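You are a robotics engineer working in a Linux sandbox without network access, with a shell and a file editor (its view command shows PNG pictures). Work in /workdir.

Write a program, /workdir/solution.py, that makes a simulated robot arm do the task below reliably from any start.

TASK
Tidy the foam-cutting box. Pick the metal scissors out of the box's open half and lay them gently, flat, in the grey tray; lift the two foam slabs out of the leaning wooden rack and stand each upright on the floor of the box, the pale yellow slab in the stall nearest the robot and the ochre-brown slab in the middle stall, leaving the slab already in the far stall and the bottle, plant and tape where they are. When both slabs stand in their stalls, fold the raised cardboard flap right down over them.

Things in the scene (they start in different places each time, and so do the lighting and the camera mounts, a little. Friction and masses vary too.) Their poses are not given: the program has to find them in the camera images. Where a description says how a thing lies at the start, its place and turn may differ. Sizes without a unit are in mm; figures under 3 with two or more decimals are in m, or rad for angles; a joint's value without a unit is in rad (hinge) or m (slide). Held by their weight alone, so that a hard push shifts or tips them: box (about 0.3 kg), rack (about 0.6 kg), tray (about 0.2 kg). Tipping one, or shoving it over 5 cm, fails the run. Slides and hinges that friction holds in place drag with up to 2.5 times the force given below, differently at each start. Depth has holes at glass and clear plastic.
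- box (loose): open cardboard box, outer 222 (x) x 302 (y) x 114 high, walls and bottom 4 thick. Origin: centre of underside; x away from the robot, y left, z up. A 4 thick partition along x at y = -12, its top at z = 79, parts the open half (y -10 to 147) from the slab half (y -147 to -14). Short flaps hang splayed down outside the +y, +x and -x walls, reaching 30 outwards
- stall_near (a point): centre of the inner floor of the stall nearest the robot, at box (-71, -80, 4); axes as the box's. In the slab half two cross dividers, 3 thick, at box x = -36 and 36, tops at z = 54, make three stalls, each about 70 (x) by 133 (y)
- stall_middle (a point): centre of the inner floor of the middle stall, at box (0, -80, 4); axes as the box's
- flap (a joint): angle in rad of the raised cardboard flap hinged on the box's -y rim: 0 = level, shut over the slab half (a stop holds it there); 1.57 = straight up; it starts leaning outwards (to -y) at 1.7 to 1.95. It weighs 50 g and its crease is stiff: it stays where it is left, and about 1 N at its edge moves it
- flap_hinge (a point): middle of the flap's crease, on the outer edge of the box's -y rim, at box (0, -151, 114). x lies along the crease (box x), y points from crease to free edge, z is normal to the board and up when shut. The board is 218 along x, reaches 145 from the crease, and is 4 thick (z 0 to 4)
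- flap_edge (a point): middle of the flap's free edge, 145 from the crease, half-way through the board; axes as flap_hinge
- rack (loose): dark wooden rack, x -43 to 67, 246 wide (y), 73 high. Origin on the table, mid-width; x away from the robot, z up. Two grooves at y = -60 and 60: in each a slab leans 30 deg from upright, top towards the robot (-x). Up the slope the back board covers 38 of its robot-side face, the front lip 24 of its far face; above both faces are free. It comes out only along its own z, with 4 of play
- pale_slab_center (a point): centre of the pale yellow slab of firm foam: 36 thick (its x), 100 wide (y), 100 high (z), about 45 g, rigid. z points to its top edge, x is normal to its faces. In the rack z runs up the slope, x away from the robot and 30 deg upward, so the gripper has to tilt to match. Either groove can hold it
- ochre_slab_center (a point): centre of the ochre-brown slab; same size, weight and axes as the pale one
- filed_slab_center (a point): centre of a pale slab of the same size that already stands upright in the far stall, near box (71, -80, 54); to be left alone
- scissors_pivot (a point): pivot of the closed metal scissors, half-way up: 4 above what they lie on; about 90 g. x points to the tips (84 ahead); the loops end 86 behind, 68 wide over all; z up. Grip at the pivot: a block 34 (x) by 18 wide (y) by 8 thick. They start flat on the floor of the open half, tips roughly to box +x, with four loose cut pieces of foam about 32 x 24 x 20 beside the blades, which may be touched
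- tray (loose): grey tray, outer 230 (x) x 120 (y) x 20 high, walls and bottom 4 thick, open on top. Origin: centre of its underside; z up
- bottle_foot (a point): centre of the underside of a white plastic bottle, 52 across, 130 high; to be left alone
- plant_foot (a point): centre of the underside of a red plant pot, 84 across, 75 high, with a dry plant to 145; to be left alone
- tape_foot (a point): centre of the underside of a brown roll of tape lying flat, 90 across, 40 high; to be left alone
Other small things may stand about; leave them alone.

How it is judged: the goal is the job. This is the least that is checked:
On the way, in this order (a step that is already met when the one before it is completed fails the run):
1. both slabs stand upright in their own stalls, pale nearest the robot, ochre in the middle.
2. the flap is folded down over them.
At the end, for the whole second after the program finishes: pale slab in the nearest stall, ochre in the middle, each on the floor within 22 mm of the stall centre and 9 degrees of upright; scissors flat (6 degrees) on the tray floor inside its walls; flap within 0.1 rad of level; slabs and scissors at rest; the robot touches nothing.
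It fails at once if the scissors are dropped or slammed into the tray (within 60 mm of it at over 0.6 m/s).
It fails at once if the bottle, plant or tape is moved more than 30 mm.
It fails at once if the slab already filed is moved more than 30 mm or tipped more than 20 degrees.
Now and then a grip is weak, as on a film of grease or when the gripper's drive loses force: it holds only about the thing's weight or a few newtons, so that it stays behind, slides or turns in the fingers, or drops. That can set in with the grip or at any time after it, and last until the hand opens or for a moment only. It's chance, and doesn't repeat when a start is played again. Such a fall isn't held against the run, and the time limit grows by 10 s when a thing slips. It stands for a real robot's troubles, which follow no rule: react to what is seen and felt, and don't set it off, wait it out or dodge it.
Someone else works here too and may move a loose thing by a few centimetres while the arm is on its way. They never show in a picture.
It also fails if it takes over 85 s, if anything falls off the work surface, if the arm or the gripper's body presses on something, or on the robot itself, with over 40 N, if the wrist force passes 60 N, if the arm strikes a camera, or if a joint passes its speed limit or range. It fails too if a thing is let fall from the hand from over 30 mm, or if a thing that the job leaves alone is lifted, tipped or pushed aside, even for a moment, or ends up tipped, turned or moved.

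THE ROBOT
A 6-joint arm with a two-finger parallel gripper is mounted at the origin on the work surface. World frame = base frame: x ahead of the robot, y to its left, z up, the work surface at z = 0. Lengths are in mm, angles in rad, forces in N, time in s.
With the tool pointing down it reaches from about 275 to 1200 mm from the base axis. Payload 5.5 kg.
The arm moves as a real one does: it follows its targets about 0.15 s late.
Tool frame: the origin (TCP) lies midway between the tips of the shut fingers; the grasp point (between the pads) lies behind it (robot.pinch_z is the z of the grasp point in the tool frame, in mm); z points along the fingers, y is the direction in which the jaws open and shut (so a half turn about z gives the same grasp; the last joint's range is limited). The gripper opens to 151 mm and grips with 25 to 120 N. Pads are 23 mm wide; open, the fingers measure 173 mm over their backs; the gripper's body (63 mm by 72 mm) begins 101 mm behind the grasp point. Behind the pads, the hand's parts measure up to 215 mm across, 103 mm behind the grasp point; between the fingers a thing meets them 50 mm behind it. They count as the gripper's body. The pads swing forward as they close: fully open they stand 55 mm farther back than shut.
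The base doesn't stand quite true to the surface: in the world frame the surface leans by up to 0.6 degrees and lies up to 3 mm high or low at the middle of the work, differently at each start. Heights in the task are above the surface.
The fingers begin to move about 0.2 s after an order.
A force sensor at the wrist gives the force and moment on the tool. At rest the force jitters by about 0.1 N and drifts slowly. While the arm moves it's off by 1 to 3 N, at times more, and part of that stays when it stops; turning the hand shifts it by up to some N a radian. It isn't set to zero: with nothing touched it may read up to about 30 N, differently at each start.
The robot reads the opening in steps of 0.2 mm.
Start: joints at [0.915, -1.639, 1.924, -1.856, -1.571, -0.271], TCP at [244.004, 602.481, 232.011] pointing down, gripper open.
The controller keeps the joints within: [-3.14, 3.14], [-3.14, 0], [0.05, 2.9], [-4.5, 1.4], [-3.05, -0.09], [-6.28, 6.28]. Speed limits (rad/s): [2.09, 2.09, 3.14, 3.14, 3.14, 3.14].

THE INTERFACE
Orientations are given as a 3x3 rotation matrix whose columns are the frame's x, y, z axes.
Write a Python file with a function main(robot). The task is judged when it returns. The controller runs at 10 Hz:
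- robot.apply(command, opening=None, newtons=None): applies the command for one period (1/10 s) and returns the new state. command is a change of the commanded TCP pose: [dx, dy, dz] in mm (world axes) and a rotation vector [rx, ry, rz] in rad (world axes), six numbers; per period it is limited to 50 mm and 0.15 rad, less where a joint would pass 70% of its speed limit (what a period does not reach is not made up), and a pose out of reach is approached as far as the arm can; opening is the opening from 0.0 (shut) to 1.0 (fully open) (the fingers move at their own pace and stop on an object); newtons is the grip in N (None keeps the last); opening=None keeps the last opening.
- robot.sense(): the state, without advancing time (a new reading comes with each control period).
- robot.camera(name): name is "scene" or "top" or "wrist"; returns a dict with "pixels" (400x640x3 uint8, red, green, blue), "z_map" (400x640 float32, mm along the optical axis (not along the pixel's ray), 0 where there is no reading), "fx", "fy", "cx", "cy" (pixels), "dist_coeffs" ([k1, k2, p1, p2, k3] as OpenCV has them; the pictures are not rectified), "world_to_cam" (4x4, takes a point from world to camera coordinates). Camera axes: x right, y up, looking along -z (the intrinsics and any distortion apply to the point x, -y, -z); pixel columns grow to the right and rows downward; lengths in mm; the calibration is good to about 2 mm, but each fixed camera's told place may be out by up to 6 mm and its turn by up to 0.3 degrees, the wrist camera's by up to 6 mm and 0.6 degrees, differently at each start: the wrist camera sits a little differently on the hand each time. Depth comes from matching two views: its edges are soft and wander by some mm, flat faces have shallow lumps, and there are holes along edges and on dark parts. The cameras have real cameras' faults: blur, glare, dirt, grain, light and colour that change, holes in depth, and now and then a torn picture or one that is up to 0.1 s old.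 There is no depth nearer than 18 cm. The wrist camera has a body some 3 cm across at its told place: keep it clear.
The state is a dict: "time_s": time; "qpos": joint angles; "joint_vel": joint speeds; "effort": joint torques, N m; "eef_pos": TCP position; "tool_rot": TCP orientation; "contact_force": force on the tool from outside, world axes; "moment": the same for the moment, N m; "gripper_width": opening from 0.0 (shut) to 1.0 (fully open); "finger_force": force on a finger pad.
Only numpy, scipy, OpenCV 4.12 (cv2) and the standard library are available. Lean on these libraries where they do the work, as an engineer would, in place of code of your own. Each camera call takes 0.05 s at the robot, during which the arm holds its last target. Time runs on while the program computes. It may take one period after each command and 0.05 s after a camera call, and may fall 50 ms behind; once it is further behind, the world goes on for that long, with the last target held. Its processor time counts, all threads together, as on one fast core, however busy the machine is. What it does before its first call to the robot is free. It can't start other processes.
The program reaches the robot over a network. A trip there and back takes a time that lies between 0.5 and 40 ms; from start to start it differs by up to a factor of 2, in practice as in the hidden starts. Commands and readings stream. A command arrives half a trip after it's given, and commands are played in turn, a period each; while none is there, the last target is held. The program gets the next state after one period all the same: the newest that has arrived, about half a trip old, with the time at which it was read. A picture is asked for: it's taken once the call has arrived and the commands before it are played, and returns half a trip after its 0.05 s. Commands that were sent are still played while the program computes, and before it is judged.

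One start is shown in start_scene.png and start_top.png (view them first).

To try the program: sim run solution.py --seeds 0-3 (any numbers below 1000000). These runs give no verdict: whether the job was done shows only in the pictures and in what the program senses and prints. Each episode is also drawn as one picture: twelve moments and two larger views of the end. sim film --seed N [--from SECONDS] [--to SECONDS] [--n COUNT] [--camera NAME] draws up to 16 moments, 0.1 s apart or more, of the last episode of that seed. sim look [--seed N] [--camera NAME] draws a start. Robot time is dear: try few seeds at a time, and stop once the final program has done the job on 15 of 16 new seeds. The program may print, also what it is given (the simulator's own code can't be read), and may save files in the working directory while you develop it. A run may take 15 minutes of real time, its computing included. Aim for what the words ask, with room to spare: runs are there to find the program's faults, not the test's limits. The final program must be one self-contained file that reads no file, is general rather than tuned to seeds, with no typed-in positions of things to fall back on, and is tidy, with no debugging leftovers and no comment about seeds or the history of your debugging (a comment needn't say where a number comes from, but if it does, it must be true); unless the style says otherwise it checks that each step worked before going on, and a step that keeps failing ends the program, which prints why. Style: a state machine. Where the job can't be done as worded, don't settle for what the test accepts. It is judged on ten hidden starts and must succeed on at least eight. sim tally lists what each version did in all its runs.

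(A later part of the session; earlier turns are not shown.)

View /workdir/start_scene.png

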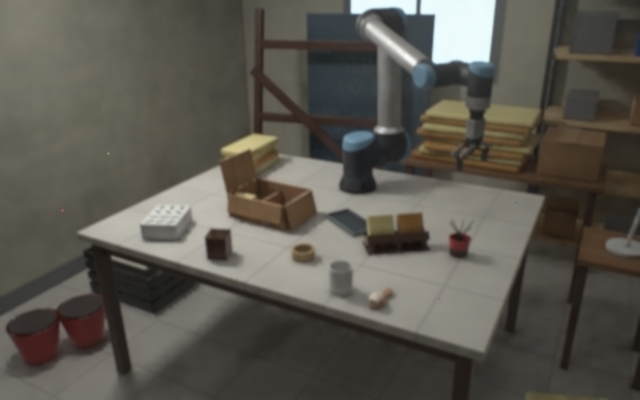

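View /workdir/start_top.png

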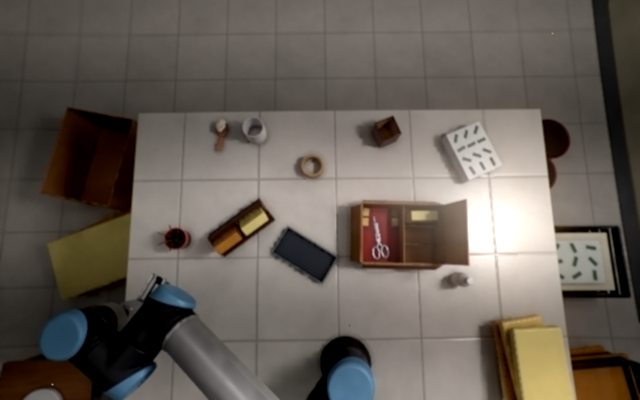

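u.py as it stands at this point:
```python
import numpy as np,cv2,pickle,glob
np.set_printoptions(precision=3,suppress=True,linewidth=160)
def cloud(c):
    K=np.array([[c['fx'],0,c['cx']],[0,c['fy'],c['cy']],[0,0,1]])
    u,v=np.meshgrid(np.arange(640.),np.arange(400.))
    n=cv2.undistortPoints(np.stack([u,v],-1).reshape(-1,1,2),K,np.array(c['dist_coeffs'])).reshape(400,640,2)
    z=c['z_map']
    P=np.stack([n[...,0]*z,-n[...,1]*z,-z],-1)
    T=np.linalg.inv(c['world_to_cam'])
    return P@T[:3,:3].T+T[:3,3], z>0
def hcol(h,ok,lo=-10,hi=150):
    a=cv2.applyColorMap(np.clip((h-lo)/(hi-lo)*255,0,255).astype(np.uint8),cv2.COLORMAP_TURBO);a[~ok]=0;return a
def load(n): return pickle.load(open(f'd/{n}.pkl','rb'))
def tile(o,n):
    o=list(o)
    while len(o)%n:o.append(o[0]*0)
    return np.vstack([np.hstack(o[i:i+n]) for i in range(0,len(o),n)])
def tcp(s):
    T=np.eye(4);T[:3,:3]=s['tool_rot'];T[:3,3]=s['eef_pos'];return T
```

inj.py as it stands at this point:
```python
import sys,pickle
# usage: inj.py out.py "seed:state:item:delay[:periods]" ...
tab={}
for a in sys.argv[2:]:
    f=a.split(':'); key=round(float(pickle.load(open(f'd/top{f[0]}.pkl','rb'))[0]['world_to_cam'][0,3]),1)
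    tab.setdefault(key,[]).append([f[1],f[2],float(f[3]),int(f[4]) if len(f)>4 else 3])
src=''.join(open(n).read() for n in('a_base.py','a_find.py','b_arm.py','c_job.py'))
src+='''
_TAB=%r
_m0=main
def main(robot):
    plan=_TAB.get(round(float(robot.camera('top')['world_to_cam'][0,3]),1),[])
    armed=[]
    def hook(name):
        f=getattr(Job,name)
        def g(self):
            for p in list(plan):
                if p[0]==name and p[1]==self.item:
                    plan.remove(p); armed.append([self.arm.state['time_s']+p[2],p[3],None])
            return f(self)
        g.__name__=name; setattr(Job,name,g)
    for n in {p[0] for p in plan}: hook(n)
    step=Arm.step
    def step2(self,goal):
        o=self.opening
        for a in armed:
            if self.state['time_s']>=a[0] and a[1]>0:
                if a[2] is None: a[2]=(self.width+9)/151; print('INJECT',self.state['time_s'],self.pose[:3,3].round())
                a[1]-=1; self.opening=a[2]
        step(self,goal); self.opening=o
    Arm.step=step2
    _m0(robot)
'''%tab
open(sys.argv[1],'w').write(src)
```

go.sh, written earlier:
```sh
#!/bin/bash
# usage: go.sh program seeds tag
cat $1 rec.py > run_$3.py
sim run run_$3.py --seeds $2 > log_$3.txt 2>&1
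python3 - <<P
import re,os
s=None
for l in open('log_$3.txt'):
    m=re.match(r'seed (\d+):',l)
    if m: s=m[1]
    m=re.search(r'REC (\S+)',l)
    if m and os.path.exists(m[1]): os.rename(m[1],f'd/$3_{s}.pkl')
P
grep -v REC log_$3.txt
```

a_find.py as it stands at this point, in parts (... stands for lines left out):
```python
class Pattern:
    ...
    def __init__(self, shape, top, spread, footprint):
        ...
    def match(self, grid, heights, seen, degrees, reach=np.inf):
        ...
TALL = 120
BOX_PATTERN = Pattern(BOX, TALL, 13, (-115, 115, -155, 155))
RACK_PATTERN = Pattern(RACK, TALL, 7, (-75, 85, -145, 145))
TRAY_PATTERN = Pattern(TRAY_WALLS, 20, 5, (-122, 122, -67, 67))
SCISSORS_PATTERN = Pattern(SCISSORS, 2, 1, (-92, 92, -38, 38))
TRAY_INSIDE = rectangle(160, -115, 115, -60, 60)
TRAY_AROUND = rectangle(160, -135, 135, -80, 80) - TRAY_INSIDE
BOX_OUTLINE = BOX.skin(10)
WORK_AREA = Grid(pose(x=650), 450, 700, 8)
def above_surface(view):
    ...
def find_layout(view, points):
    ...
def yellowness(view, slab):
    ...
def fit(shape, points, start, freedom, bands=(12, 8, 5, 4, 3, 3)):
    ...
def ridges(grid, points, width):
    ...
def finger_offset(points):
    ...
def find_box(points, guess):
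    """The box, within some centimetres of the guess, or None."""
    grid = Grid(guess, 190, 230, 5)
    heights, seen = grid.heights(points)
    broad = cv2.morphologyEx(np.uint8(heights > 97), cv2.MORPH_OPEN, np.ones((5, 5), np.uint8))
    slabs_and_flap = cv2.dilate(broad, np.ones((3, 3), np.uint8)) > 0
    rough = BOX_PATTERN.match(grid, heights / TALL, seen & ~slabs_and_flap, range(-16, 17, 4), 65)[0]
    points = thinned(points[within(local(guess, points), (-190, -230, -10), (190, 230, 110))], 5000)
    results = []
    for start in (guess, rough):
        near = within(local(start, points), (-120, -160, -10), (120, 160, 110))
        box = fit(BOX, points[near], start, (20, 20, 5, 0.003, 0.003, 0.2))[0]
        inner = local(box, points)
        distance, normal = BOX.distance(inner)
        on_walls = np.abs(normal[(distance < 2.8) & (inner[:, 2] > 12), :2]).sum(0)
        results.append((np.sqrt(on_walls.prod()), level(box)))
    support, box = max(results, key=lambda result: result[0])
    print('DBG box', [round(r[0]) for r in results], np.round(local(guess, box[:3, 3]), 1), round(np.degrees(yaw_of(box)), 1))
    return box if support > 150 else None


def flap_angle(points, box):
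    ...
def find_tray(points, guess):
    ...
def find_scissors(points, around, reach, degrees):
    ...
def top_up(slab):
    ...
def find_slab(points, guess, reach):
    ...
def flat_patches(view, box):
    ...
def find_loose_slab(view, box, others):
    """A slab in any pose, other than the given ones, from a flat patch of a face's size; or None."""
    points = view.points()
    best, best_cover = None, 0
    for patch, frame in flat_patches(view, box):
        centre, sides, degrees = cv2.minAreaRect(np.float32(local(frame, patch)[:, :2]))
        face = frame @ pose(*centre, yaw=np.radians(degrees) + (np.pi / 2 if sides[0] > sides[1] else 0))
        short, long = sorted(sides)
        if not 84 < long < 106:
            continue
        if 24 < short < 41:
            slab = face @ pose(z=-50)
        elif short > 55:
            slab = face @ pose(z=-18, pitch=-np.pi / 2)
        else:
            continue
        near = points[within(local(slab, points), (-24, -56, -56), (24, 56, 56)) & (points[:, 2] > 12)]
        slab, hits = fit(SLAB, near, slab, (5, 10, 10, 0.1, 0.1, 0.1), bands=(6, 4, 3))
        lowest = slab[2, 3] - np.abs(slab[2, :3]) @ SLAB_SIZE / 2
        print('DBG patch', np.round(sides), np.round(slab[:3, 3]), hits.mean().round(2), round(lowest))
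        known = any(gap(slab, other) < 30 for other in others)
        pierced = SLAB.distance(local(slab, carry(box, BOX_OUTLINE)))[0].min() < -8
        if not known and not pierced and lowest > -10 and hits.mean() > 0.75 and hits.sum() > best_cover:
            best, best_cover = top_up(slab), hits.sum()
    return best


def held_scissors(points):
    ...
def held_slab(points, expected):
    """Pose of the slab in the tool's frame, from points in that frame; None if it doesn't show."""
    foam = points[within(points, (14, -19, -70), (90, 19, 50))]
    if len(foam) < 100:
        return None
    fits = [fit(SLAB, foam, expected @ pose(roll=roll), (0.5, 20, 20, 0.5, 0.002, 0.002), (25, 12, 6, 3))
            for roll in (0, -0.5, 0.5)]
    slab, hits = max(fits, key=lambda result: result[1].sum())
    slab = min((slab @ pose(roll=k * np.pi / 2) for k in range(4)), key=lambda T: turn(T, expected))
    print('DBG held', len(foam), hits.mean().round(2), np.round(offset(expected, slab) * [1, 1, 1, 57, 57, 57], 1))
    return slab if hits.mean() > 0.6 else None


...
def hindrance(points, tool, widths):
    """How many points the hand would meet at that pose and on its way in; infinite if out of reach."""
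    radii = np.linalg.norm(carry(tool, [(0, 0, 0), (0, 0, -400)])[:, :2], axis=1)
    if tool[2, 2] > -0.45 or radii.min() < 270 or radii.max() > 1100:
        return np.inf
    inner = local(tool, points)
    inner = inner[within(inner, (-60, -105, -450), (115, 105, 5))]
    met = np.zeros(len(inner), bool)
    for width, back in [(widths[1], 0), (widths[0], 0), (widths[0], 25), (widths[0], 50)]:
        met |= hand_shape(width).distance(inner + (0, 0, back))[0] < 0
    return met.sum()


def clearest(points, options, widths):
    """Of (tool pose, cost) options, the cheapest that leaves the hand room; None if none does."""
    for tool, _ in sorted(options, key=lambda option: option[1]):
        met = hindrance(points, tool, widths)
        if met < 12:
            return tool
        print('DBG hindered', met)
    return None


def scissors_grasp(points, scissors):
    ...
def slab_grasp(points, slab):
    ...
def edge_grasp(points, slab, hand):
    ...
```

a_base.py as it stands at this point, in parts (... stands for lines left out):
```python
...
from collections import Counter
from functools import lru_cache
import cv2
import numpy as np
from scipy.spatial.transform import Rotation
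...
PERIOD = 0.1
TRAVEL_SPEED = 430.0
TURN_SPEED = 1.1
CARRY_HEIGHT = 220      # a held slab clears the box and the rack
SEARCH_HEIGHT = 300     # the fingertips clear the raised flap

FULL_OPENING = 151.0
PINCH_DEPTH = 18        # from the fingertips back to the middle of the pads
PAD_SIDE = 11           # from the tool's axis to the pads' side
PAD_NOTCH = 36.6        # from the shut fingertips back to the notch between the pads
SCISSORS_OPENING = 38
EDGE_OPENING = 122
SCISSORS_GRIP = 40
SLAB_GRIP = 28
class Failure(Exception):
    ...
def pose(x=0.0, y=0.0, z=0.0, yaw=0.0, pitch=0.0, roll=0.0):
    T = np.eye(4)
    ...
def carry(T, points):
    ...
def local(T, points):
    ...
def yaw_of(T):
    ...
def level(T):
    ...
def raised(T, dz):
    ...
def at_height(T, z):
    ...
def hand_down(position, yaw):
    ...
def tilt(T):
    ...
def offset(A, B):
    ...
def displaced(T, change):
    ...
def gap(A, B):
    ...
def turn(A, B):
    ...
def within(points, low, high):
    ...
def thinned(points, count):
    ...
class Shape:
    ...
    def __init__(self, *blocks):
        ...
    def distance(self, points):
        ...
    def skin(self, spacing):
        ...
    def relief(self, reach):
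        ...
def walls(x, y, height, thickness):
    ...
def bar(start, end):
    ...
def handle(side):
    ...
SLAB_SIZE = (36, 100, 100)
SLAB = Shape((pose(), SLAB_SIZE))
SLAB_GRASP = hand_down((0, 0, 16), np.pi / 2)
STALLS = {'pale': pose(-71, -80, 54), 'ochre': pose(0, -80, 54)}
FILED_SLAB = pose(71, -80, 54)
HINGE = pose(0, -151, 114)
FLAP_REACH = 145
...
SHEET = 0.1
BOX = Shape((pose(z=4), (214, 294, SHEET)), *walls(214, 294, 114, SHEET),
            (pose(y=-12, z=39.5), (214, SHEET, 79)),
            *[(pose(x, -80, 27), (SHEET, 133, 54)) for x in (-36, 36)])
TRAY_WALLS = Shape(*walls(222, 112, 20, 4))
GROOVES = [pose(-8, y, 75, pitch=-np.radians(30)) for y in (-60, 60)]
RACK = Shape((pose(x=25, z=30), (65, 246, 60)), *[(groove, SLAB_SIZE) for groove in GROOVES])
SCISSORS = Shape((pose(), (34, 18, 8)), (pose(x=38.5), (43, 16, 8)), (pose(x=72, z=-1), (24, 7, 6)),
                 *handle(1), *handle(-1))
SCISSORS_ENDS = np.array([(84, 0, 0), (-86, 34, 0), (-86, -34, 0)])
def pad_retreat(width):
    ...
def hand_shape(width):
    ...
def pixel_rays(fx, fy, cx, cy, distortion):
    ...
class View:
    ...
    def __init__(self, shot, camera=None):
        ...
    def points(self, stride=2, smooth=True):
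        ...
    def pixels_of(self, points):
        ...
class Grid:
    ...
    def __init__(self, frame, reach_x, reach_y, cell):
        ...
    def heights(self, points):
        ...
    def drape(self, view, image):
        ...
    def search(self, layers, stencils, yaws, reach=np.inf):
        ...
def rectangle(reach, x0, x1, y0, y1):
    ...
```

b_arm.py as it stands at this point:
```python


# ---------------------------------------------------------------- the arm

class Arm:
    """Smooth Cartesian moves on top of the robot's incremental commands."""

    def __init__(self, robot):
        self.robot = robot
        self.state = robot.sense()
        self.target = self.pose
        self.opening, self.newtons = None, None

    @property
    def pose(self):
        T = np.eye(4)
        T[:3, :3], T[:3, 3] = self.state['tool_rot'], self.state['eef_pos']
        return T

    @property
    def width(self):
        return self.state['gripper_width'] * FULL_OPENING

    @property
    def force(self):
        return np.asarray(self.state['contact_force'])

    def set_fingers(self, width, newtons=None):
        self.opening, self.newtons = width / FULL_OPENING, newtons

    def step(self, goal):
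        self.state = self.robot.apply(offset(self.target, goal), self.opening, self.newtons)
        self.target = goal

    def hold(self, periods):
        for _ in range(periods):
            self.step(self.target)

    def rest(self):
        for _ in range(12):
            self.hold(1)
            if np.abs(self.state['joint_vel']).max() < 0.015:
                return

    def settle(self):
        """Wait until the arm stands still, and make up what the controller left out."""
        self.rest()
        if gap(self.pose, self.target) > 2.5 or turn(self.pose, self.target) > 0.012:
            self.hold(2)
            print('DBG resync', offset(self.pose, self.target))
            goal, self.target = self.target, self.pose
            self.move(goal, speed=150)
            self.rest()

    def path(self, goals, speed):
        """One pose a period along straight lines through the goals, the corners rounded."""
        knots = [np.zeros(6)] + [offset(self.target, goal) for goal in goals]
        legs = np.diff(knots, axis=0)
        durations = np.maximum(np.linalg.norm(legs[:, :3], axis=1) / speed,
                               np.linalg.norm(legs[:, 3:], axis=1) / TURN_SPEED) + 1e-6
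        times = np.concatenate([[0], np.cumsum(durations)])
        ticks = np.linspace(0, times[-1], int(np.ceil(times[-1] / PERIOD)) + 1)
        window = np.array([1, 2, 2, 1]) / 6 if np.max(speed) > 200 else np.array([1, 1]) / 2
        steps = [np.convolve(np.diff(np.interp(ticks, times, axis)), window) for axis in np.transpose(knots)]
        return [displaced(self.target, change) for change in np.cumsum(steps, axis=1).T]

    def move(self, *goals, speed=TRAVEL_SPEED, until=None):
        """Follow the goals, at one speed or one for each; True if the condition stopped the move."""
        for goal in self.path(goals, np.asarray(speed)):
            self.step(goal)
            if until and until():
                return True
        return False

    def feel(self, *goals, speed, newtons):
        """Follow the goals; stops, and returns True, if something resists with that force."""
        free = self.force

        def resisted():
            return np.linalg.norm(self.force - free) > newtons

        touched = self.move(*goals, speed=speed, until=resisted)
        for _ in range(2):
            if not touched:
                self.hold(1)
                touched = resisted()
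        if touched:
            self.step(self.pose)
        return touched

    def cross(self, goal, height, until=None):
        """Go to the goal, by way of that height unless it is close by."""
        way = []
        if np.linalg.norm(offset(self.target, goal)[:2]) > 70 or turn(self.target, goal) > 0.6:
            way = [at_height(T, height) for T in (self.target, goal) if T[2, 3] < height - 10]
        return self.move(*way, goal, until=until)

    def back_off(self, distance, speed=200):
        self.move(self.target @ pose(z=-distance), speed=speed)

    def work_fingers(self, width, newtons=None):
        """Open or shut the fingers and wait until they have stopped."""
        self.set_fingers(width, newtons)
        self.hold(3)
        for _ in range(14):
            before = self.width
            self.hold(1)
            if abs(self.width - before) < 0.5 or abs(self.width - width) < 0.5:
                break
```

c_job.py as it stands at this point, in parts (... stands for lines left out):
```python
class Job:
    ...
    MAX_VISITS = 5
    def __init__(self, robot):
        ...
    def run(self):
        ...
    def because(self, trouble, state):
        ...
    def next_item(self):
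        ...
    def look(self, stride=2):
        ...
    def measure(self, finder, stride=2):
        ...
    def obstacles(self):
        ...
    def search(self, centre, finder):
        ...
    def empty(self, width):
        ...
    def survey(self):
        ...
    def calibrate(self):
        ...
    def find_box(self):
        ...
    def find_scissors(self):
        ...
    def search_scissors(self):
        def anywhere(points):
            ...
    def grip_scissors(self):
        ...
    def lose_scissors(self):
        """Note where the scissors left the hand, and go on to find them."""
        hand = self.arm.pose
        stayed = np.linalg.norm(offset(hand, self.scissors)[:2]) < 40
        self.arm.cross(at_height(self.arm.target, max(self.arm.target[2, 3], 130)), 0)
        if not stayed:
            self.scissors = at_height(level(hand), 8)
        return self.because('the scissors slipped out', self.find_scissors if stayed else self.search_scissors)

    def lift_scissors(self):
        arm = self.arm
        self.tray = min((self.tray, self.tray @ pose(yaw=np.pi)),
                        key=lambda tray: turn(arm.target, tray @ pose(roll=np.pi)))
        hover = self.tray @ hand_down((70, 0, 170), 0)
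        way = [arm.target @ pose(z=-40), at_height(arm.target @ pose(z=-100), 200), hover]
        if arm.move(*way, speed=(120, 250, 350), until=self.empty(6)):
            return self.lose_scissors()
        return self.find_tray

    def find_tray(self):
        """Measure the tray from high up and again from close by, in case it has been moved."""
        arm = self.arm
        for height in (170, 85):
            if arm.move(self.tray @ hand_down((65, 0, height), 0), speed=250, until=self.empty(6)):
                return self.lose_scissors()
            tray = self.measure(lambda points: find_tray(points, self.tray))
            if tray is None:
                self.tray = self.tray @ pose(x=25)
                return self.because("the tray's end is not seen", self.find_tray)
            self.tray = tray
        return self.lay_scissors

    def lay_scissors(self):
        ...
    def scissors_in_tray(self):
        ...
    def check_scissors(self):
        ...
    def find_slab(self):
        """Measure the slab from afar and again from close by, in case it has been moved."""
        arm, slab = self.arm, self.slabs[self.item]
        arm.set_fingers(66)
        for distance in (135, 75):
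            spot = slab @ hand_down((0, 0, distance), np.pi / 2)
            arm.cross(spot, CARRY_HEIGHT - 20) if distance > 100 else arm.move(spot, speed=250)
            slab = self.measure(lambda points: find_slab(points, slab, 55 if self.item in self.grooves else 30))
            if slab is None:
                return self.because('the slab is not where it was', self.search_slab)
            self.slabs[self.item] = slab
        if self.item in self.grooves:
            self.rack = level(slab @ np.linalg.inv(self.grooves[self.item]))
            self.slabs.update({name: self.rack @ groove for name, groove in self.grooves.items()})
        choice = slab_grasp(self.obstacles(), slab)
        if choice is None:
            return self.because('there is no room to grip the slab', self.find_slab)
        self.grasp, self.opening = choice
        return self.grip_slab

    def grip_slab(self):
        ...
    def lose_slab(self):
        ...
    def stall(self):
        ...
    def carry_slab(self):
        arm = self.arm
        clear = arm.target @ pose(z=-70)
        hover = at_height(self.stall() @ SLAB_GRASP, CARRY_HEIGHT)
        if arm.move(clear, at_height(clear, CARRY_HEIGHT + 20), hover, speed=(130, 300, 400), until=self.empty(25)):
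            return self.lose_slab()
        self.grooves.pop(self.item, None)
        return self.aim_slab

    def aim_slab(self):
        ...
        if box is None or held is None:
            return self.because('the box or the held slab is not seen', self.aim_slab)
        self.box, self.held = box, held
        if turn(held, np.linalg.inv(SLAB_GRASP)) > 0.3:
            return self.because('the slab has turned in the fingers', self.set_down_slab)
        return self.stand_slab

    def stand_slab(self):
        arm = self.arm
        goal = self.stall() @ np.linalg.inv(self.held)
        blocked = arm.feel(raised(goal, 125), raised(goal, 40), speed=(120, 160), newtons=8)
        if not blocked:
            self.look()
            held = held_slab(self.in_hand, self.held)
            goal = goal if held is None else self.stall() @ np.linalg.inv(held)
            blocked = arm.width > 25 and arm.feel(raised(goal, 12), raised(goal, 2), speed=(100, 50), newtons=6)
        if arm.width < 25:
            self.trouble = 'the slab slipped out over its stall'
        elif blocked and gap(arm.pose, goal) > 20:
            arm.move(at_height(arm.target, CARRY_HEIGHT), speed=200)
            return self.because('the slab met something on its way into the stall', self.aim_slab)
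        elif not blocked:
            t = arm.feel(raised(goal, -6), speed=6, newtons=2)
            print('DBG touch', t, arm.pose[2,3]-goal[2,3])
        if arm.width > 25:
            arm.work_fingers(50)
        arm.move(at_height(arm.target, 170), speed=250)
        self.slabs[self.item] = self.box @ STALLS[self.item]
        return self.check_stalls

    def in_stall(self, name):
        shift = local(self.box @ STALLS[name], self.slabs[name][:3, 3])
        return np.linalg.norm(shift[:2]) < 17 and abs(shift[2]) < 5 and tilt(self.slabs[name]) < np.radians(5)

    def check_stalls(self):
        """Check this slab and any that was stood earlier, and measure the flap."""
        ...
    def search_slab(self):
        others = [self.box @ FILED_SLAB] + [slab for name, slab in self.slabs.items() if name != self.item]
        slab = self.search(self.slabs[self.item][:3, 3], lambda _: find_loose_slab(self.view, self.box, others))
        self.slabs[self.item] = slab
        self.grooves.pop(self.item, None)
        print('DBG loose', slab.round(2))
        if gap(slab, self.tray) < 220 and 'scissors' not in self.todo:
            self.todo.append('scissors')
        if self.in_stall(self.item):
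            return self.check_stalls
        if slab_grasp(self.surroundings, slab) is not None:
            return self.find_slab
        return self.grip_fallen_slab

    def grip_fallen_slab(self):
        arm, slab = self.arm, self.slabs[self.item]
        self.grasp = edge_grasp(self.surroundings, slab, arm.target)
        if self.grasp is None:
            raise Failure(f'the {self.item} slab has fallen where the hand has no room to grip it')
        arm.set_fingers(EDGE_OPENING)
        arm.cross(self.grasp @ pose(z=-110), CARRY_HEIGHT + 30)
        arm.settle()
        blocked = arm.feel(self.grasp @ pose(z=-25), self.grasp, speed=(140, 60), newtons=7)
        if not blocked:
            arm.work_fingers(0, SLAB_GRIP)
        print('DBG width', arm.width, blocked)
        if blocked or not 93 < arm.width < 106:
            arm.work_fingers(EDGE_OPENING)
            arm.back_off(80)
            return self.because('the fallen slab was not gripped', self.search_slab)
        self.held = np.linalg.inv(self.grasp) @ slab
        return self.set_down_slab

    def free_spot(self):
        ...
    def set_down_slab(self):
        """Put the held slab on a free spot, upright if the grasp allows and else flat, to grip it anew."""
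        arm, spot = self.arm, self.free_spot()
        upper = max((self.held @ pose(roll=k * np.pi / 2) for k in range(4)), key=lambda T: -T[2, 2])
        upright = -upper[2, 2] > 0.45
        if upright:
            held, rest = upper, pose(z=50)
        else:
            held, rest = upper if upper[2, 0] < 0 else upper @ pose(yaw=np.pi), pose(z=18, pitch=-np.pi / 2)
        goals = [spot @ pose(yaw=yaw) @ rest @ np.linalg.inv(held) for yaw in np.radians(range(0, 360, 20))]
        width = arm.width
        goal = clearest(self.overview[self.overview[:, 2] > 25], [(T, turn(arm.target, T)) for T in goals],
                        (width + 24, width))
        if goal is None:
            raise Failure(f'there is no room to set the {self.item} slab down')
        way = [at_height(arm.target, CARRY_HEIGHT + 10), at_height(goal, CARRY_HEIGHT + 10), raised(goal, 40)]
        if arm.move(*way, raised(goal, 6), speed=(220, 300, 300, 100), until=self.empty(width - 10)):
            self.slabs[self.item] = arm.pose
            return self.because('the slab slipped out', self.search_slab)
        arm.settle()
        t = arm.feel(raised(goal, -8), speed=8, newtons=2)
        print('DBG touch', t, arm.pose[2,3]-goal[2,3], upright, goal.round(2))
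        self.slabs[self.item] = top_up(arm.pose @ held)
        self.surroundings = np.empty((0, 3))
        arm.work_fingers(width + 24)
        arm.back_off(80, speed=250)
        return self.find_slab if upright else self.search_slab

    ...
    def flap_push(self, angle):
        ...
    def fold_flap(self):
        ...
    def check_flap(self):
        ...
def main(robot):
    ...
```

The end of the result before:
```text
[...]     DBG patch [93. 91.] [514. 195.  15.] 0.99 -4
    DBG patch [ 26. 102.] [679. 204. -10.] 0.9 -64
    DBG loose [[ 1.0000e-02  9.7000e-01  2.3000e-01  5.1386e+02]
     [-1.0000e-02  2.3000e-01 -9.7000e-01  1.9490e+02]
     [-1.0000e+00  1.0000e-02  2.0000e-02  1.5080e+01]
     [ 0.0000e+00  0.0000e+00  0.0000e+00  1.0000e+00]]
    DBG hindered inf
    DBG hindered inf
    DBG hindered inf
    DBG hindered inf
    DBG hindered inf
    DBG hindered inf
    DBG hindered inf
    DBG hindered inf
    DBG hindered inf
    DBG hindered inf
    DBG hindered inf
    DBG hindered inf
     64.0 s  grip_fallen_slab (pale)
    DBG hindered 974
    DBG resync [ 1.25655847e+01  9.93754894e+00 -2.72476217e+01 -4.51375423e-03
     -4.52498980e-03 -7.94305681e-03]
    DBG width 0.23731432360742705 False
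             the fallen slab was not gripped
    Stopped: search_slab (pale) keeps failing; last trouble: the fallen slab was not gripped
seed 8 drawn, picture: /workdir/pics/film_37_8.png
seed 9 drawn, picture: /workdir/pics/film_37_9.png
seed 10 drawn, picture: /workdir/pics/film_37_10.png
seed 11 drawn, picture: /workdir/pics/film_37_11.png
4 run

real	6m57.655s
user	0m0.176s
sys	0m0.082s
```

```bash
cd /workdir; python3 -c "
from u import *
sh,st=load('c_11')
for S,c,_ in st[::2]:
    if 22.4<S['time_s']<31: print(round(S['time_s'],1),S['eef_pos'].round(),S['tool_rot'][:,2],S['qpos'],S['joint_vel'].round(1))
sh,st=load('c_9')
for S,c,_ in st:
    if 5.9<S['time_s']<7.5: print(round(S['time_s'],1),S['eef_pos'].round(),S['gripper_width']*151,S['finger_force'])
"; sim film --seed 9 --from 24 --to 42 --n 16; sim film --seed 11 --from 19 --to 28 --n 12
```

```text
22.5 [614. 108. 300.] [ 0.001 -0.001 -1.   ] [-0.109 -1.711  1.866 -1.727 -1.571 -0.287] [-0.   0.  -0.   0.   0.   0.1]
22.8 [614. 108. 300.] [ 0.002  0.    -1.   ] [-0.109 -1.711  1.867 -1.728 -1.57  -0.283] [-0.  -0.1  0.1 -0.1  0.  -0. ]
23.0 [603. 112. 297.] [ 0.054  0.01  -0.999] [-0.114 -1.765  1.928 -1.786 -1.555 -0.291] [-0.1 -0.6  0.6 -0.6  0.2 -0.1]
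23.2 [566. 127. 288.] [ 0.21   0.04  -0.977] [-0.133 -1.932  2.11  -1.953 -1.503 -0.314] [-0.1 -1.   1.1 -1.   0.3 -0.1]
23.4 [519. 145. 275.] [ 0.399  0.08  -0.914] [-0.174 -2.157  2.328 -2.135 -1.423 -0.346] [-0.3 -1.2  1.1 -0.8  0.5 -0.2]
23.6 [471. 164. 261.] [ 0.568  0.118 -0.814] [-0.254 -2.423  2.533 -2.25  -1.311 -0.395] [-0.5 -1.4  0.9 -0.3  0.6 -0.3]
23.8 [441. 176. 223.] [ 0.669  0.141 -0.729] [-0.367 -2.67   2.704 -2.272 -1.19  -0.463] [-0.5 -0.9  0.8 -0.1  0.4 -0.3]
24.0 [434. 178. 154.] [ 0.693  0.146 -0.706] [-0.422 -2.752  2.845 -2.345 -1.141 -0.5  ] [-0.4 -0.5  0.5  0.2  0.3 -0.4]
24.2 [424. 172. 117.] [ 0.689  0.153 -0.709] [-0.571 -2.96   2.891 -2.113 -1.046 -0.64 ] [-0.8 -1.1  0.1  1.4  0.5 -0.7]
24.4 [422. 169. 104.] [ 0.691  0.154 -0.706] [-0.652 -3.08   2.899 -1.963 -0.998 -0.718] [-0.1 -0.2  0.   0.2  0.1 -0.1]
24.6 [422. 169. 103.] [ 0.691  0.155 -0.706] [-0.66  -3.091  2.899 -1.947 -0.993 -0.726] [-0. -0. -0.  0.  0. -0.]
24.8 [422. 169. 103.] [ 0.691  0.155 -0.706] [-0.66  -3.092  2.899 -1.945 -0.993 -0.727] [ 0. -0. -0.  0. -0.  0.]
25.0 [421. 169. 101.] [ 0.691  0.156 -0.706] [-0.681 -3.121  2.899 -1.904 -0.981 -0.748] [-0.2 -0.2  0.   0.3  0.1 -0.2]
25.2 [423. 166.  96.] [ 0.688  0.16  -0.708] [-0.714 -3.139  2.899 -1.86  -0.963 -0.784] [-0.1 -0.   0.   0.1  0.1 -0.1]
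25.4 [424. 164.  94.] [ 0.685  0.162 -0.71 ] [-0.728 -3.141  2.899 -1.846 -0.956 -0.801] [-0.  0.  0.  0.  0. -0.]
25.6 [424. 164.  93.] [ 0.685  0.163 -0.71 ] [-0.731 -3.141  2.899 -1.843 -0.954 -0.804] [-0.1 -0.  -0.   0.   0.  -0.1]
25.8 [428. 160.  90.] [ 0.682  0.17  -0.711] [-0.767 -3.141  2.899 -1.813 -0.932 -0.849] [-0.3  0.   0.   0.2  0.2 -0.4]
26.0 [434. 153.  84.] [ 0.679  0.181 -0.712] [-0.829 -3.141  2.899 -1.758 -0.899 -0.926] [-0.3  0.  -0.   0.3  0.2 -0.4]
26.2 [439. 145.  77.] [ 0.676  0.192 -0.712] [-0.889 -3.141  2.899 -1.7   -0.868 -1.006] [-0.3 -0.   0.   0.3  0.1 -0.4]
26.4 [442. 139.  72.] [ 0.674  0.201 -0.711] [-0.936 -3.141  2.899 -1.652 -0.847 -1.069] [-0.2  0.  -0.   0.2  0.1 -0.2]
26.6 [444. 136.  69.] [ 0.673  0.207 -0.71 ] [-0.963 -3.141  2.899 -1.623 -0.835 -1.109] [-0.1  0.  -0.   0.1  0.  -0.2]
26.8 [445. 133.  67.] [ 0.673  0.211 -0.709] [-0.983 -3.141  2.899 -1.601 -0.828 -1.137] [-0.1  0.  -0.   0.1  0.  -0.1]
27.0 [446. 133.  66.] [ 0.673  0.212 -0.709] [-0.986 -3.141  2.899 -1.597 -0.826 -1.143] [-0.  0.  0.  0.  0. -0.]
27.2 [446. 133.  66.] [ 0.673  0.212 -0.709] [-0.987 -3.141  2.899 -1.597 -0.826 -1.143] [ 0. -0.  0. -0. -0. -0.]
27.4 [446. 133.  66.] [ 0.673  0.212 -0.709] [-0.987 -3.141  2.899 -1.597 -0.826 -1.143] [ 0.  0.  0. -0.  0.  0.]
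27.6 [446. 133.  66.] [ 0.673  0.212 -0.709] [-0.987 -3.141  2.899 -1.597 -0.826 -1.143] [-0.  0. -0. -0.  0.  0.]
27.8 [446. 133.  66.] [ 0.673  0.212 -0.709] [-0.987 -3.141  2.899 -1.597 -0.826 -1.143] [-0.  0.  0.  0. -0. -0.]
28.0 [446. 133.  66.] [ 0.673  0.212 -0.709] [-0.987 -3.141  2.899 -1.597 -0.826 -1.143] [-0. -0.  0. -0.  0.  0.]
28.2 [446. 133.  66.] [ 0.673  0.212 -0.709] [-0.987 -3.141  2.899 -1.597 -0.826 -1.143] [ 0.  0. -0. -0. -0.  0.]
28.4 [446. 133.  66.] [ 0.673  0.212 -0.709] [-0.987 -3.141  2.899 -1.597 -0.826 -1.143] [-0.  0.  0. -0.  0. -0.]
28.6 [446. 133.  66.] [ 0.673  0.212 -0.709] [-0.987 -3.141  2.899 -1.597 -0.826 -1.143] [ 0.  0. -0. -0.  0.  0.]
28.8 [446. 133.  66.] [ 0.673  0.212 -0.709] [-0.987 -3.141  2.899 -1.597 -0.826 -1.143] [ 0. -0.  0. -0. -0.  0.]
29.0 [445. 133.  67.] [ 0.672  0.212 -0.709] [-0.987 -3.141  2.898 -1.594 -0.826 -1.144] [-0.  -0.  -0.   0.1 -0.  -0. ]
29.2 [442. 133.  80.] [ 0.667  0.211 -0.715] [-1.005 -3.141  2.867 -1.543 -0.829 -1.171] [-0.2 -0.  -0.3  0.4 -0.  -0.2]
29.4 [436. 132. 103.] [ 0.658  0.209 -0.724] [-1.047 -3.141  2.808 -1.44  -0.831 -1.231] [-0.3 -0.  -0.3  0.6 -0.  -0.4]
29.6 [430. 131. 122.] [ 0.65   0.207 -0.731] [-1.095 -3.14   2.755 -1.341 -0.833 -1.298] [-0.1  0.  -0.2  0.3 -0.  -0.2]
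29.8 [429. 132. 146.] [ 0.648  0.207 -0.733] [-1.106 -3.109  2.711 -1.316 -0.834 -1.313] [-0.   0.3 -0.4  0.1 -0.  -0. ]
30.0 [429. 132. 209.] [ 0.648  0.207 -0.733] [-1.107 -3.023  2.605 -1.295 -0.834 -1.314] [ 0.   0.5 -0.6  0.2  0.  -0. ]
30.2 [429. 132. 288.] [ 0.647  0.206 -0.734] [-1.095 -2.923  2.472 -1.272 -0.837 -1.299] [ 0.4  0.6 -0.6 -0.4 -0.1  0.6]
30.4 [429. 132. 345.] [ 0.616  0.205 -0.76 ] [-0.893 -2.766  2.391 -1.485 -0.917 -1.063] [ 1.4  0.9 -0.3 -1.3 -0.7  1.4]
30.6 [438. 135. 362.] [ 0.528  0.202 -0.825] [-0.606 -2.56   2.329 -1.708 -1.085 -0.799] [ 1.5  1.2 -0.4 -0.8 -1.   1.2]
30.8 [463. 142. 365.] [ 0.372  0.176 -0.912] [-0.345 -2.305  2.205 -1.779 -1.275 -0.606] [ 1.   1.2 -0.7  0.1 -0.8  0.7]
6.0 [571. -41.   6.] 37.97029177718833 0.0
6.1 [571. -41.   6.] 37.97029177718833 0.0
6.2 [571. -41.   6.] 24.91800397877984 0.0
6.3 [572. -41.   6.] 14.476173740053051 40.45428772771473
6.4 [572. -41.   6.] 14.476173740053051 40.52466828233908
6.5 [572. -41.   6.] 14.476173740053051 40.25573315419251
6.6 [571. -41.   7.] 14.238859416445626 40.35295481211506
6.7 [571. -41.  12.] 17.086631299734748 11.163314580917358
6.8 [571. -41.  19.] 17.5612599469496 5.4792362451553345
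6.9 [571. -41.  31.] 2.3731432360742706 0.0
7.0 [571. -41.  44.] 0.0 0.0
7.1 [571. -41.  55.] 0.0 0.0
7.2 [571. -41.  70.] 0.0 0.0
7.3 [571. -41.  92.] 0.0 0.0
7.4 [572. -41. 113.] 0.0 0.0
7.5 [572. -41. 125.] 0.0 0.0
picture: /workdir/pics/part_0_9.png
picture: /workdir/pics/part_1_11.png
```

View /workdir/pics/part_0_9.png

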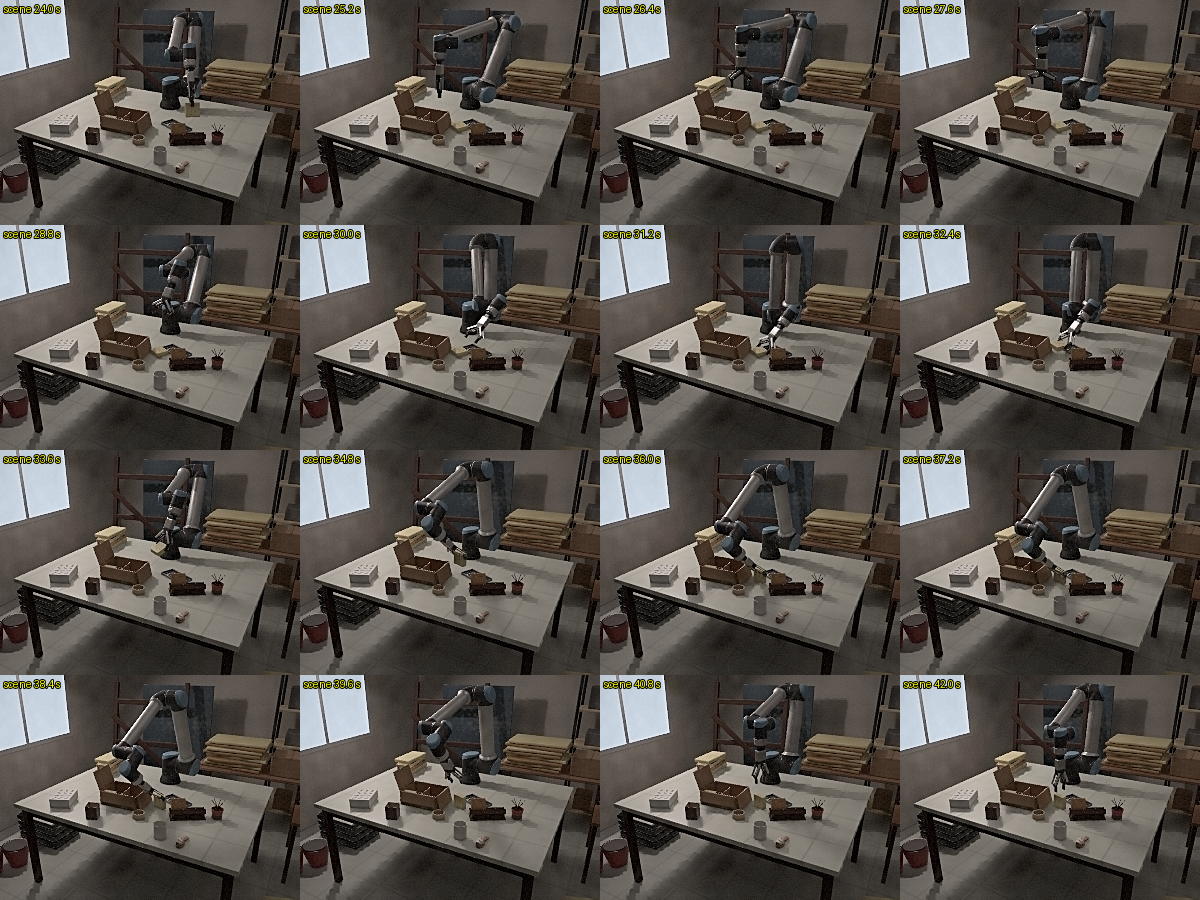

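```bash
cd /workdir; python3 - <<'E'
def sub(f,*pairs):
    s=open(f).read()
    for a,b in pairs:
        assert s.count(a)==1,(f,a,s.count(a))
        s=s.replace(a,b)
    open(f,'w').write(s)
sub('a_find.py',
('''    radii = np.linalg.norm(carry(tool, [(0, 0, 0), (0, 0, -400)])[:, :2], axis=1)
    if tool[2, 2] > -0.45 or radii.min() < 270 or radii.max() > 1100:''',
'''    tip_and_wrist = carry(tool, [(0, 0, 0), (0, 0, -WRIST_BEHIND - 80)])
    radii = np.linalg.norm(tip_and_wrist[:, :2], axis=1)
    if tool[2, 2] > -0.45 or radii.min() < 290 or radii.max() > 1100:'''),
("support > 150","support > 220"),
("gap(slab, other) < 30","gap(slab, other) < 45"),
("(90, 19, 50)","(64, 19, 50)"),
("        print('DBG hindered', met)\n","        print('DBG hindered', met) if met < 1e9 else None\n"),
('''    for tool, _ in sorted(options, key=lambda option: option[1]):
        met = hindrance(points, tool, widths)
''','''    for tool, _ in sorted(options, key=lambda option: option[1]):
        met = hindrance(points, tool, widths)
'''),
)
sub('a_base.py',("PINCH_DEPTH =","WRIST_BEHIND = 400      # from the TCP back to the middle of the wrist\nPINCH_DEPTH ="))
sub('b_arm.py',
('''    def feel(self, *goals, speed, newtons):
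        """Follow the goals; stops, and returns True, if something resists with that force."""''','''    def feel(self, *goals, speed, newtons, until=lambda: False):
        """Follow the goals; stops, and returns True, if something resists with that force."""'''),
("return np.linalg.norm(self.force - free) > newtons","return np.linalg.norm(self.force - free) > newtons or until()"),
("    def cross(self, goal, height, until=None):","    def cross(self, goal, height):"),
("        return self.move(*way, goal, until=until)","        self.move(*way, goal)"),
)
sub('c_job.py',
("hand_down((70, 0, 170), 0)","hand_down((65, 0, 190), 0)"),
("for height in (170, 85):","for height in (190, 95):"),
("at_height(arm.target @ pose(z=-100), 200)","at_height(arm.target @ pose(z=-100), 205)"),
("        self.arm.cross(at_height(self.arm.target, max(self.arm.target[2, 3], 130)), 0)\n","        self.arm.move(at_height(self.arm.target, max(self.arm.target[2, 3], 130)))\n"),
('''            spot = slab @ hand_down((0, 0, distance), np.pi / 2)
            arm.cross(spot, CARRY_HEIGHT - 20) if distance > 100 else arm.move(spot, speed=250)
''','''            arm.cross(slab @ hand_down((0, 0, distance), np.pi / 2), CARRY_HEIGHT - 20)
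'''),
('''            self.slabs[self.item] = slab
        if self.item in self.grooves:''','''        if self.item in self.grooves:'''),
('''        choice = slab_grasp(self.obstacles(), slab)''','''        self.slabs[self.item] = slab
        choice = slab_grasp(self.obstacles(), slab)'''),
("hover = at_height(self.stall() @ SLAB_GRASP, CARRY_HEIGHT)","hover = at_height(self.stall() @ pose(y=25) @ SLAB_GRASP, CARRY_HEIGHT)"),
('''        others = [self.box @ FILED_SLAB] + [slab for name, slab in self.slabs.items() if name != self.item]
''','''        others = [self.box @ FILED_SLAB] + [self.slabs[name] if name in self.todo else self.box @ STALLS[name]
                                            for name in STALLS if name != self.item]
'''),
("        print('DBG loose', slab.round(2))","        print('DBG loose', slab[:3].round(2).tolist())"),
("arm.cross(self.grasp @ pose(z=-110), CARRY_HEIGHT + 30)","arm.cross(self.grasp @ pose(z=-80), CARRY_HEIGHT + 30)"),
("raised(goal, 40)]\n        if arm.move(*way, raised(goal, 6), speed=(220, 300, 300, 100)","raised(goal, 40)]\n        if arm.move(*way, raised(goal, 9), speed=(260, 300, 300, 100)"),
("arm.feel(raised(goal, -8), speed=8, newtons=2)","arm.feel(raised(goal, -14), speed=10, newtons=2)"),
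("upright, goal.round(2))","upright, goal[:3].round(2).tolist())"),
)
s=open('c_job.py').read()
a=s.index("    def stand_slab");b=s.index("    def in_stall")
s=s[:a]+'''    def stand_slab(self):
        """Lower the slab until it is nearly down, see whether it has slid, and feel for the floor."""
        arm, dropped = self.arm, self.empty(25)
        goal = self.stall() @ np.linalg.inv(self.held)
        way = [raised(goal, height) for height in (125, 55, 24)]
        stopped = arm.feel(*way, speed=(150, 170, 90), newtons=8, until=dropped)
        if stopped and not dropped():
            arm.move(at_height(arm.target, CARRY_HEIGHT), speed=200)
            return self.because('the slab met something on its way into the stall', self.aim_slab)
        self.look()
        if not dropped():
            held = held_slab(self.in_hand, self.held)
            if held is not None and turn(held, self.held) < 0.15:
                goal = self.stall() @ np.linalg.inv(held)
            arm.feel(raised(goal, 2.5), speed=55, newtons=6, until=dropped)
            t = arm.feel(raised(goal, -6), speed=6, newtons=2, until=dropped)
            print('DBG touch', t, arm.pose[2,3]-goal[2,3])
            arm.work_fingers(50)
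        arm.move(at_height(arm.target, max(arm.target[2, 3], 170)), speed=250)
        self.slabs[self.item] = self.box @ STALLS[self.item]
        return self.check_stalls

'''+s[b:]
open('c_job.py','w').write(s)
E
python3 inj.py p5.py 11:carry_slab:pale:0.7 12:find_tray:scissors:0.3 12:stand_slab:pale:0.1 13:lift_scissors:scissors:1.2 13:carry_slab:ochre:0.3 14:carry_slab:pale:1.9; time ./go.sh p5.py 11-14 d | grep -vE "DBG (box|held|survey|lead|off|width|slab|tray)"
```

```text
seed 11: ran (65.1 s, 0.34 s of it while the program computed)
  peaks (forces smoothed over 0.04 s; joint_speed as a share of its limit): {'wrist_N': 16.78, 'joint_speed': 0.52}
  printed:
      0.1 s  survey (scissors)
      0.1 s  calibrate (scissors)
      2.8 s  find_box (scissors)
      3.0 s  find_scissors (scissors)
    DBG scissors 13 0.55 736 0.99 1.0
      3.9 s  grip_scissors (scissors)
      6.6 s  lift_scissors (scissors)
      9.3 s  find_tray (scissors)
     10.9 s  lay_scissors (scissors)
    DBG touch True -0.3065445199658212
     13.8 s  check_scissors (scissors)
    DBG scissors 13 0.54 737 0.99 1.1
    DBG ends [[88.2, -4.0, 7.2], [-81.3, 32.4, 7.2], [-82.3, -35.6, 8.5]]
     14.8 s  find_slab (pale)
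     17.6 s  grip_slab (pale)
     19.1 s  carry_slab (pale)
    INJECT 19.775 [596. 197. 135.]
             the slab slipped out
     20.9 s  search_slab (pale)
    DBG patch [97. 79.] [612. 317.  83.] 0.72 29
    DBG patch [95. 34.] [617. 317.  74.] 0.95 21
    DBG patch [90. 93.] [522. 151.  15.] 0.99 -5
    DBG patch [ 25. 101.] [677. 206. -12.] 0.9 -66
    DBG loose [[0.01, 0.99, 0.13, 521.66], [-0.02, 0.13, -0.99, 150.89], [-1.0, 0.01, 0.02, 14.53]]
     23.1 s  grip_fallen_slab (pale)
    DBG hindered 22
     26.1 s  set_down_slab (pale)
    DBG touch True 1.5997205824342018 True [[0.38, -0.64, 0.66, 476.22], [-0.32, -0.77, -0.56, 104.71], [0.87, -0.0, -0.5, 56.57]]
     32.2 s  find_slab (pale)
     35.7 s  grip_slab (pale)
     37.1 s  carry_slab (pale)
     39.4 s  aim_slab (pale)
     39.8 s  stand_slab (pale)
    DBG touch True -0.5027275114348413
     44.0 s  check_stalls (pale)
     44.7 s  find_slab (ochre)
     47.7 s  grip_slab (ochre)
     49.2 s  carry_slab (ochre)
     51.8 s  aim_slab (ochre)
     52.1 s  stand_slab (ochre)
    DBG touch True 0.6079499173069536
     56.0 s  check_stalls (ochre)
     56.7 s  fold_flap (flap)
    DBG touch True [ 0.5355027  93.87564937  3.14687288]
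     62.7 s  check_flap (flap)
    DBG flap 0.0007380748096677756
    Done: scissors in the tray, slabs in their stalls, flap shut.
seed 12: ran (17.27 s, 1.17 s of it while the program computed)
  peaks (forces smoothed over 0.04 s; joint_speed as a share of its limit): {'wrist_N': 14.96, 'joint_speed': 0.41}
  printed:
      0.1 s  survey (scissors)
      0.1 s  calibrate (scissors)
      2.8 s  find_box (scissors)
      3.0 s  find_scissors (scissors)
    DBG scissors 13 0.51 735 0.98 0.5
      3.8 s  grip_scissors (scissors)
      6.5 s  lift_scissors (scissors)
      9.1 s  find_tray (scissors)
    INJECT 9.4417 [477. 251. 190.]
             the scissors slipped out
     10.6 s  search_scissors (scissors)
    DBG scissors 13 0.04 522 0.85 22.2
    DBG scissors 60 0.07 691 0.96 22.0
    DBG scissors 13 0.02 254 0.91 20.5
    DBG scissors 60 0.11 254 0.91 20.5
    Stopped: scissors: lost from the hand and not found again
seed 13: ran (17.42 s, 1.79 s of it while the program computed)
  peaks (forces smoothed over 0.04 s; joint_speed as a share of its limit): {'wrist_N': 12.03, 'joint_speed': 0.35}
  printed:
      0.1 s  survey (scissors)
      0.1 s  calibrate (scissors)
      2.7 s  find_box (scissors)
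      2.9 s  find_scissors (scissors)
    DBG scissors 13 0.34 708 0.94 0.5
    DBG scissors 60 0.34 708 0.94 0.5
      3.7 s  grip_scissors (scissors)
      6.4 s  lift_scissors (scissors)
    INJECT 7.5917 [704.  54. 177.]
             the scissors slipped out
      8.7 s  search_scissors (scissors)
    DBG scissors 13 0.02 604 0.96 0.7
    DBG scissors 60 0.19 637 0.99 0.5
    DBG ends [[93.0, -446.3, 120.3], [5.2, -296.8, 119.2], [-45.6, -342.0, 119.6]]
      9.8 s  find_scissors (scissors)
    DBG scissors 13 -0.04 629 0.98 0.3
    DBG scissors 60 -0.08 648 0.98 0.5
    DBG scissors 13 0.05 593 0.98 0.6
    DBG scissors 60 -0.09 609 0.98 0.7
             the scissors are not where they were
     11.4 s  search_scissors (scissors)
    DBG scissors 60 -0.03 220 0.69 23.8
    DBG scissors 60 0.02 396 1.0 0.8
    Stopped: scissors: lost from the hand and not found again
seed 14: ran (61.04 s, 0.26 s of it while the program computed)
  peaks (forces smoothed over 0.04 s; joint_speed as a share of its limit): {'wrist_N': 24.6, 'joint_speed': 0.54}
  printed:
      0.1 s  survey (scissors)
      0.1 s  calibrate (scissors)
      2.8 s  find_box (scissors)
      3.0 s  find_scissors (scissors)
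    DBG scissors 13 0.52 739 0.99 0.6
      3.8 s  grip_scissors (scissors)
      6.4 s  lift_scissors (scissors)
      9.3 s  find_tray (scissors)
     10.9 s  lay_scissors (scissors)
    DBG touch True -0.41802994936208515
     13.9 s  check_scissors (scissors)
    DBG scissors 13 0.56 745 0.99 0.2
    DBG ends [[88.7, -0.8, 7.6], [-81.1, 34.1, 7.1], [-81.5, -33.9, 7.2]]
     14.9 s  find_slab (pale)
     18.0 s  grip_slab (pale)
     19.5 s  carry_slab (pale)
    INJECT 21.375 [476.  46. 231.]
             the slab slipped out
     22.5 s  search_slab (pale)
    DBG patch [31. 94.] [ 570. -299.   56.] 0.99 5
    DBG patch [95. 39.] [ 538. -302.   88.] 0.96 69
    DBG patch [32. 88.] [443.  17.  49.] 1.0 -1
    DBG patch [94. 32.] [443.  17.  49.] 1.0 -1
    DBG loose [[0.99, -0.13, -0.01, 442.82], [0.13, 0.99, 0.01, 16.57], [0.0, -0.01, 1.0, 49.44]]
     27.8 s  find_slab (pale)
     31.4 s  grip_slab (pale)
     32.9 s  carry_slab (pale)
     34.9 s  aim_slab (pale)
     35.2 s  stand_slab (pale)
    DBG touch True -0.15786212642882447
     39.3 s  check_stalls (pale)
     40.0 s  find_slab (ochre)
     43.4 s  grip_slab (ochre)
     44.9 s  carry_slab (ochre)
     47.9 s  aim_slab (ochre)
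     48.2 s  stand_slab (ochre)
    DBG touch True 0.21732479407728533
     52.2 s  check_stalls (ochre)
     52.9 s  fold_flap (flap)
    DBG touch True [ 0.26513757 94.15529375  3.10289419]
     58.7 s  check_flap (flap)
    DBG flap -0.0006054694715148801
    Done: scissors in the tray, slabs in their stalls, flap shut.
seed 11 drawn, picture: /workdir/pics/film_41_11.png
seed 12 drawn, picture: /workdir/pics/film_41_12.png
seed 13 drawn, picture: /workdir/pics/film_41_13.png
seed 14 drawn, picture: /workdir/pics/film_41_14.png
4 run

real	4m16.493s
user	0m0.085s
sys	0m0.034s
```

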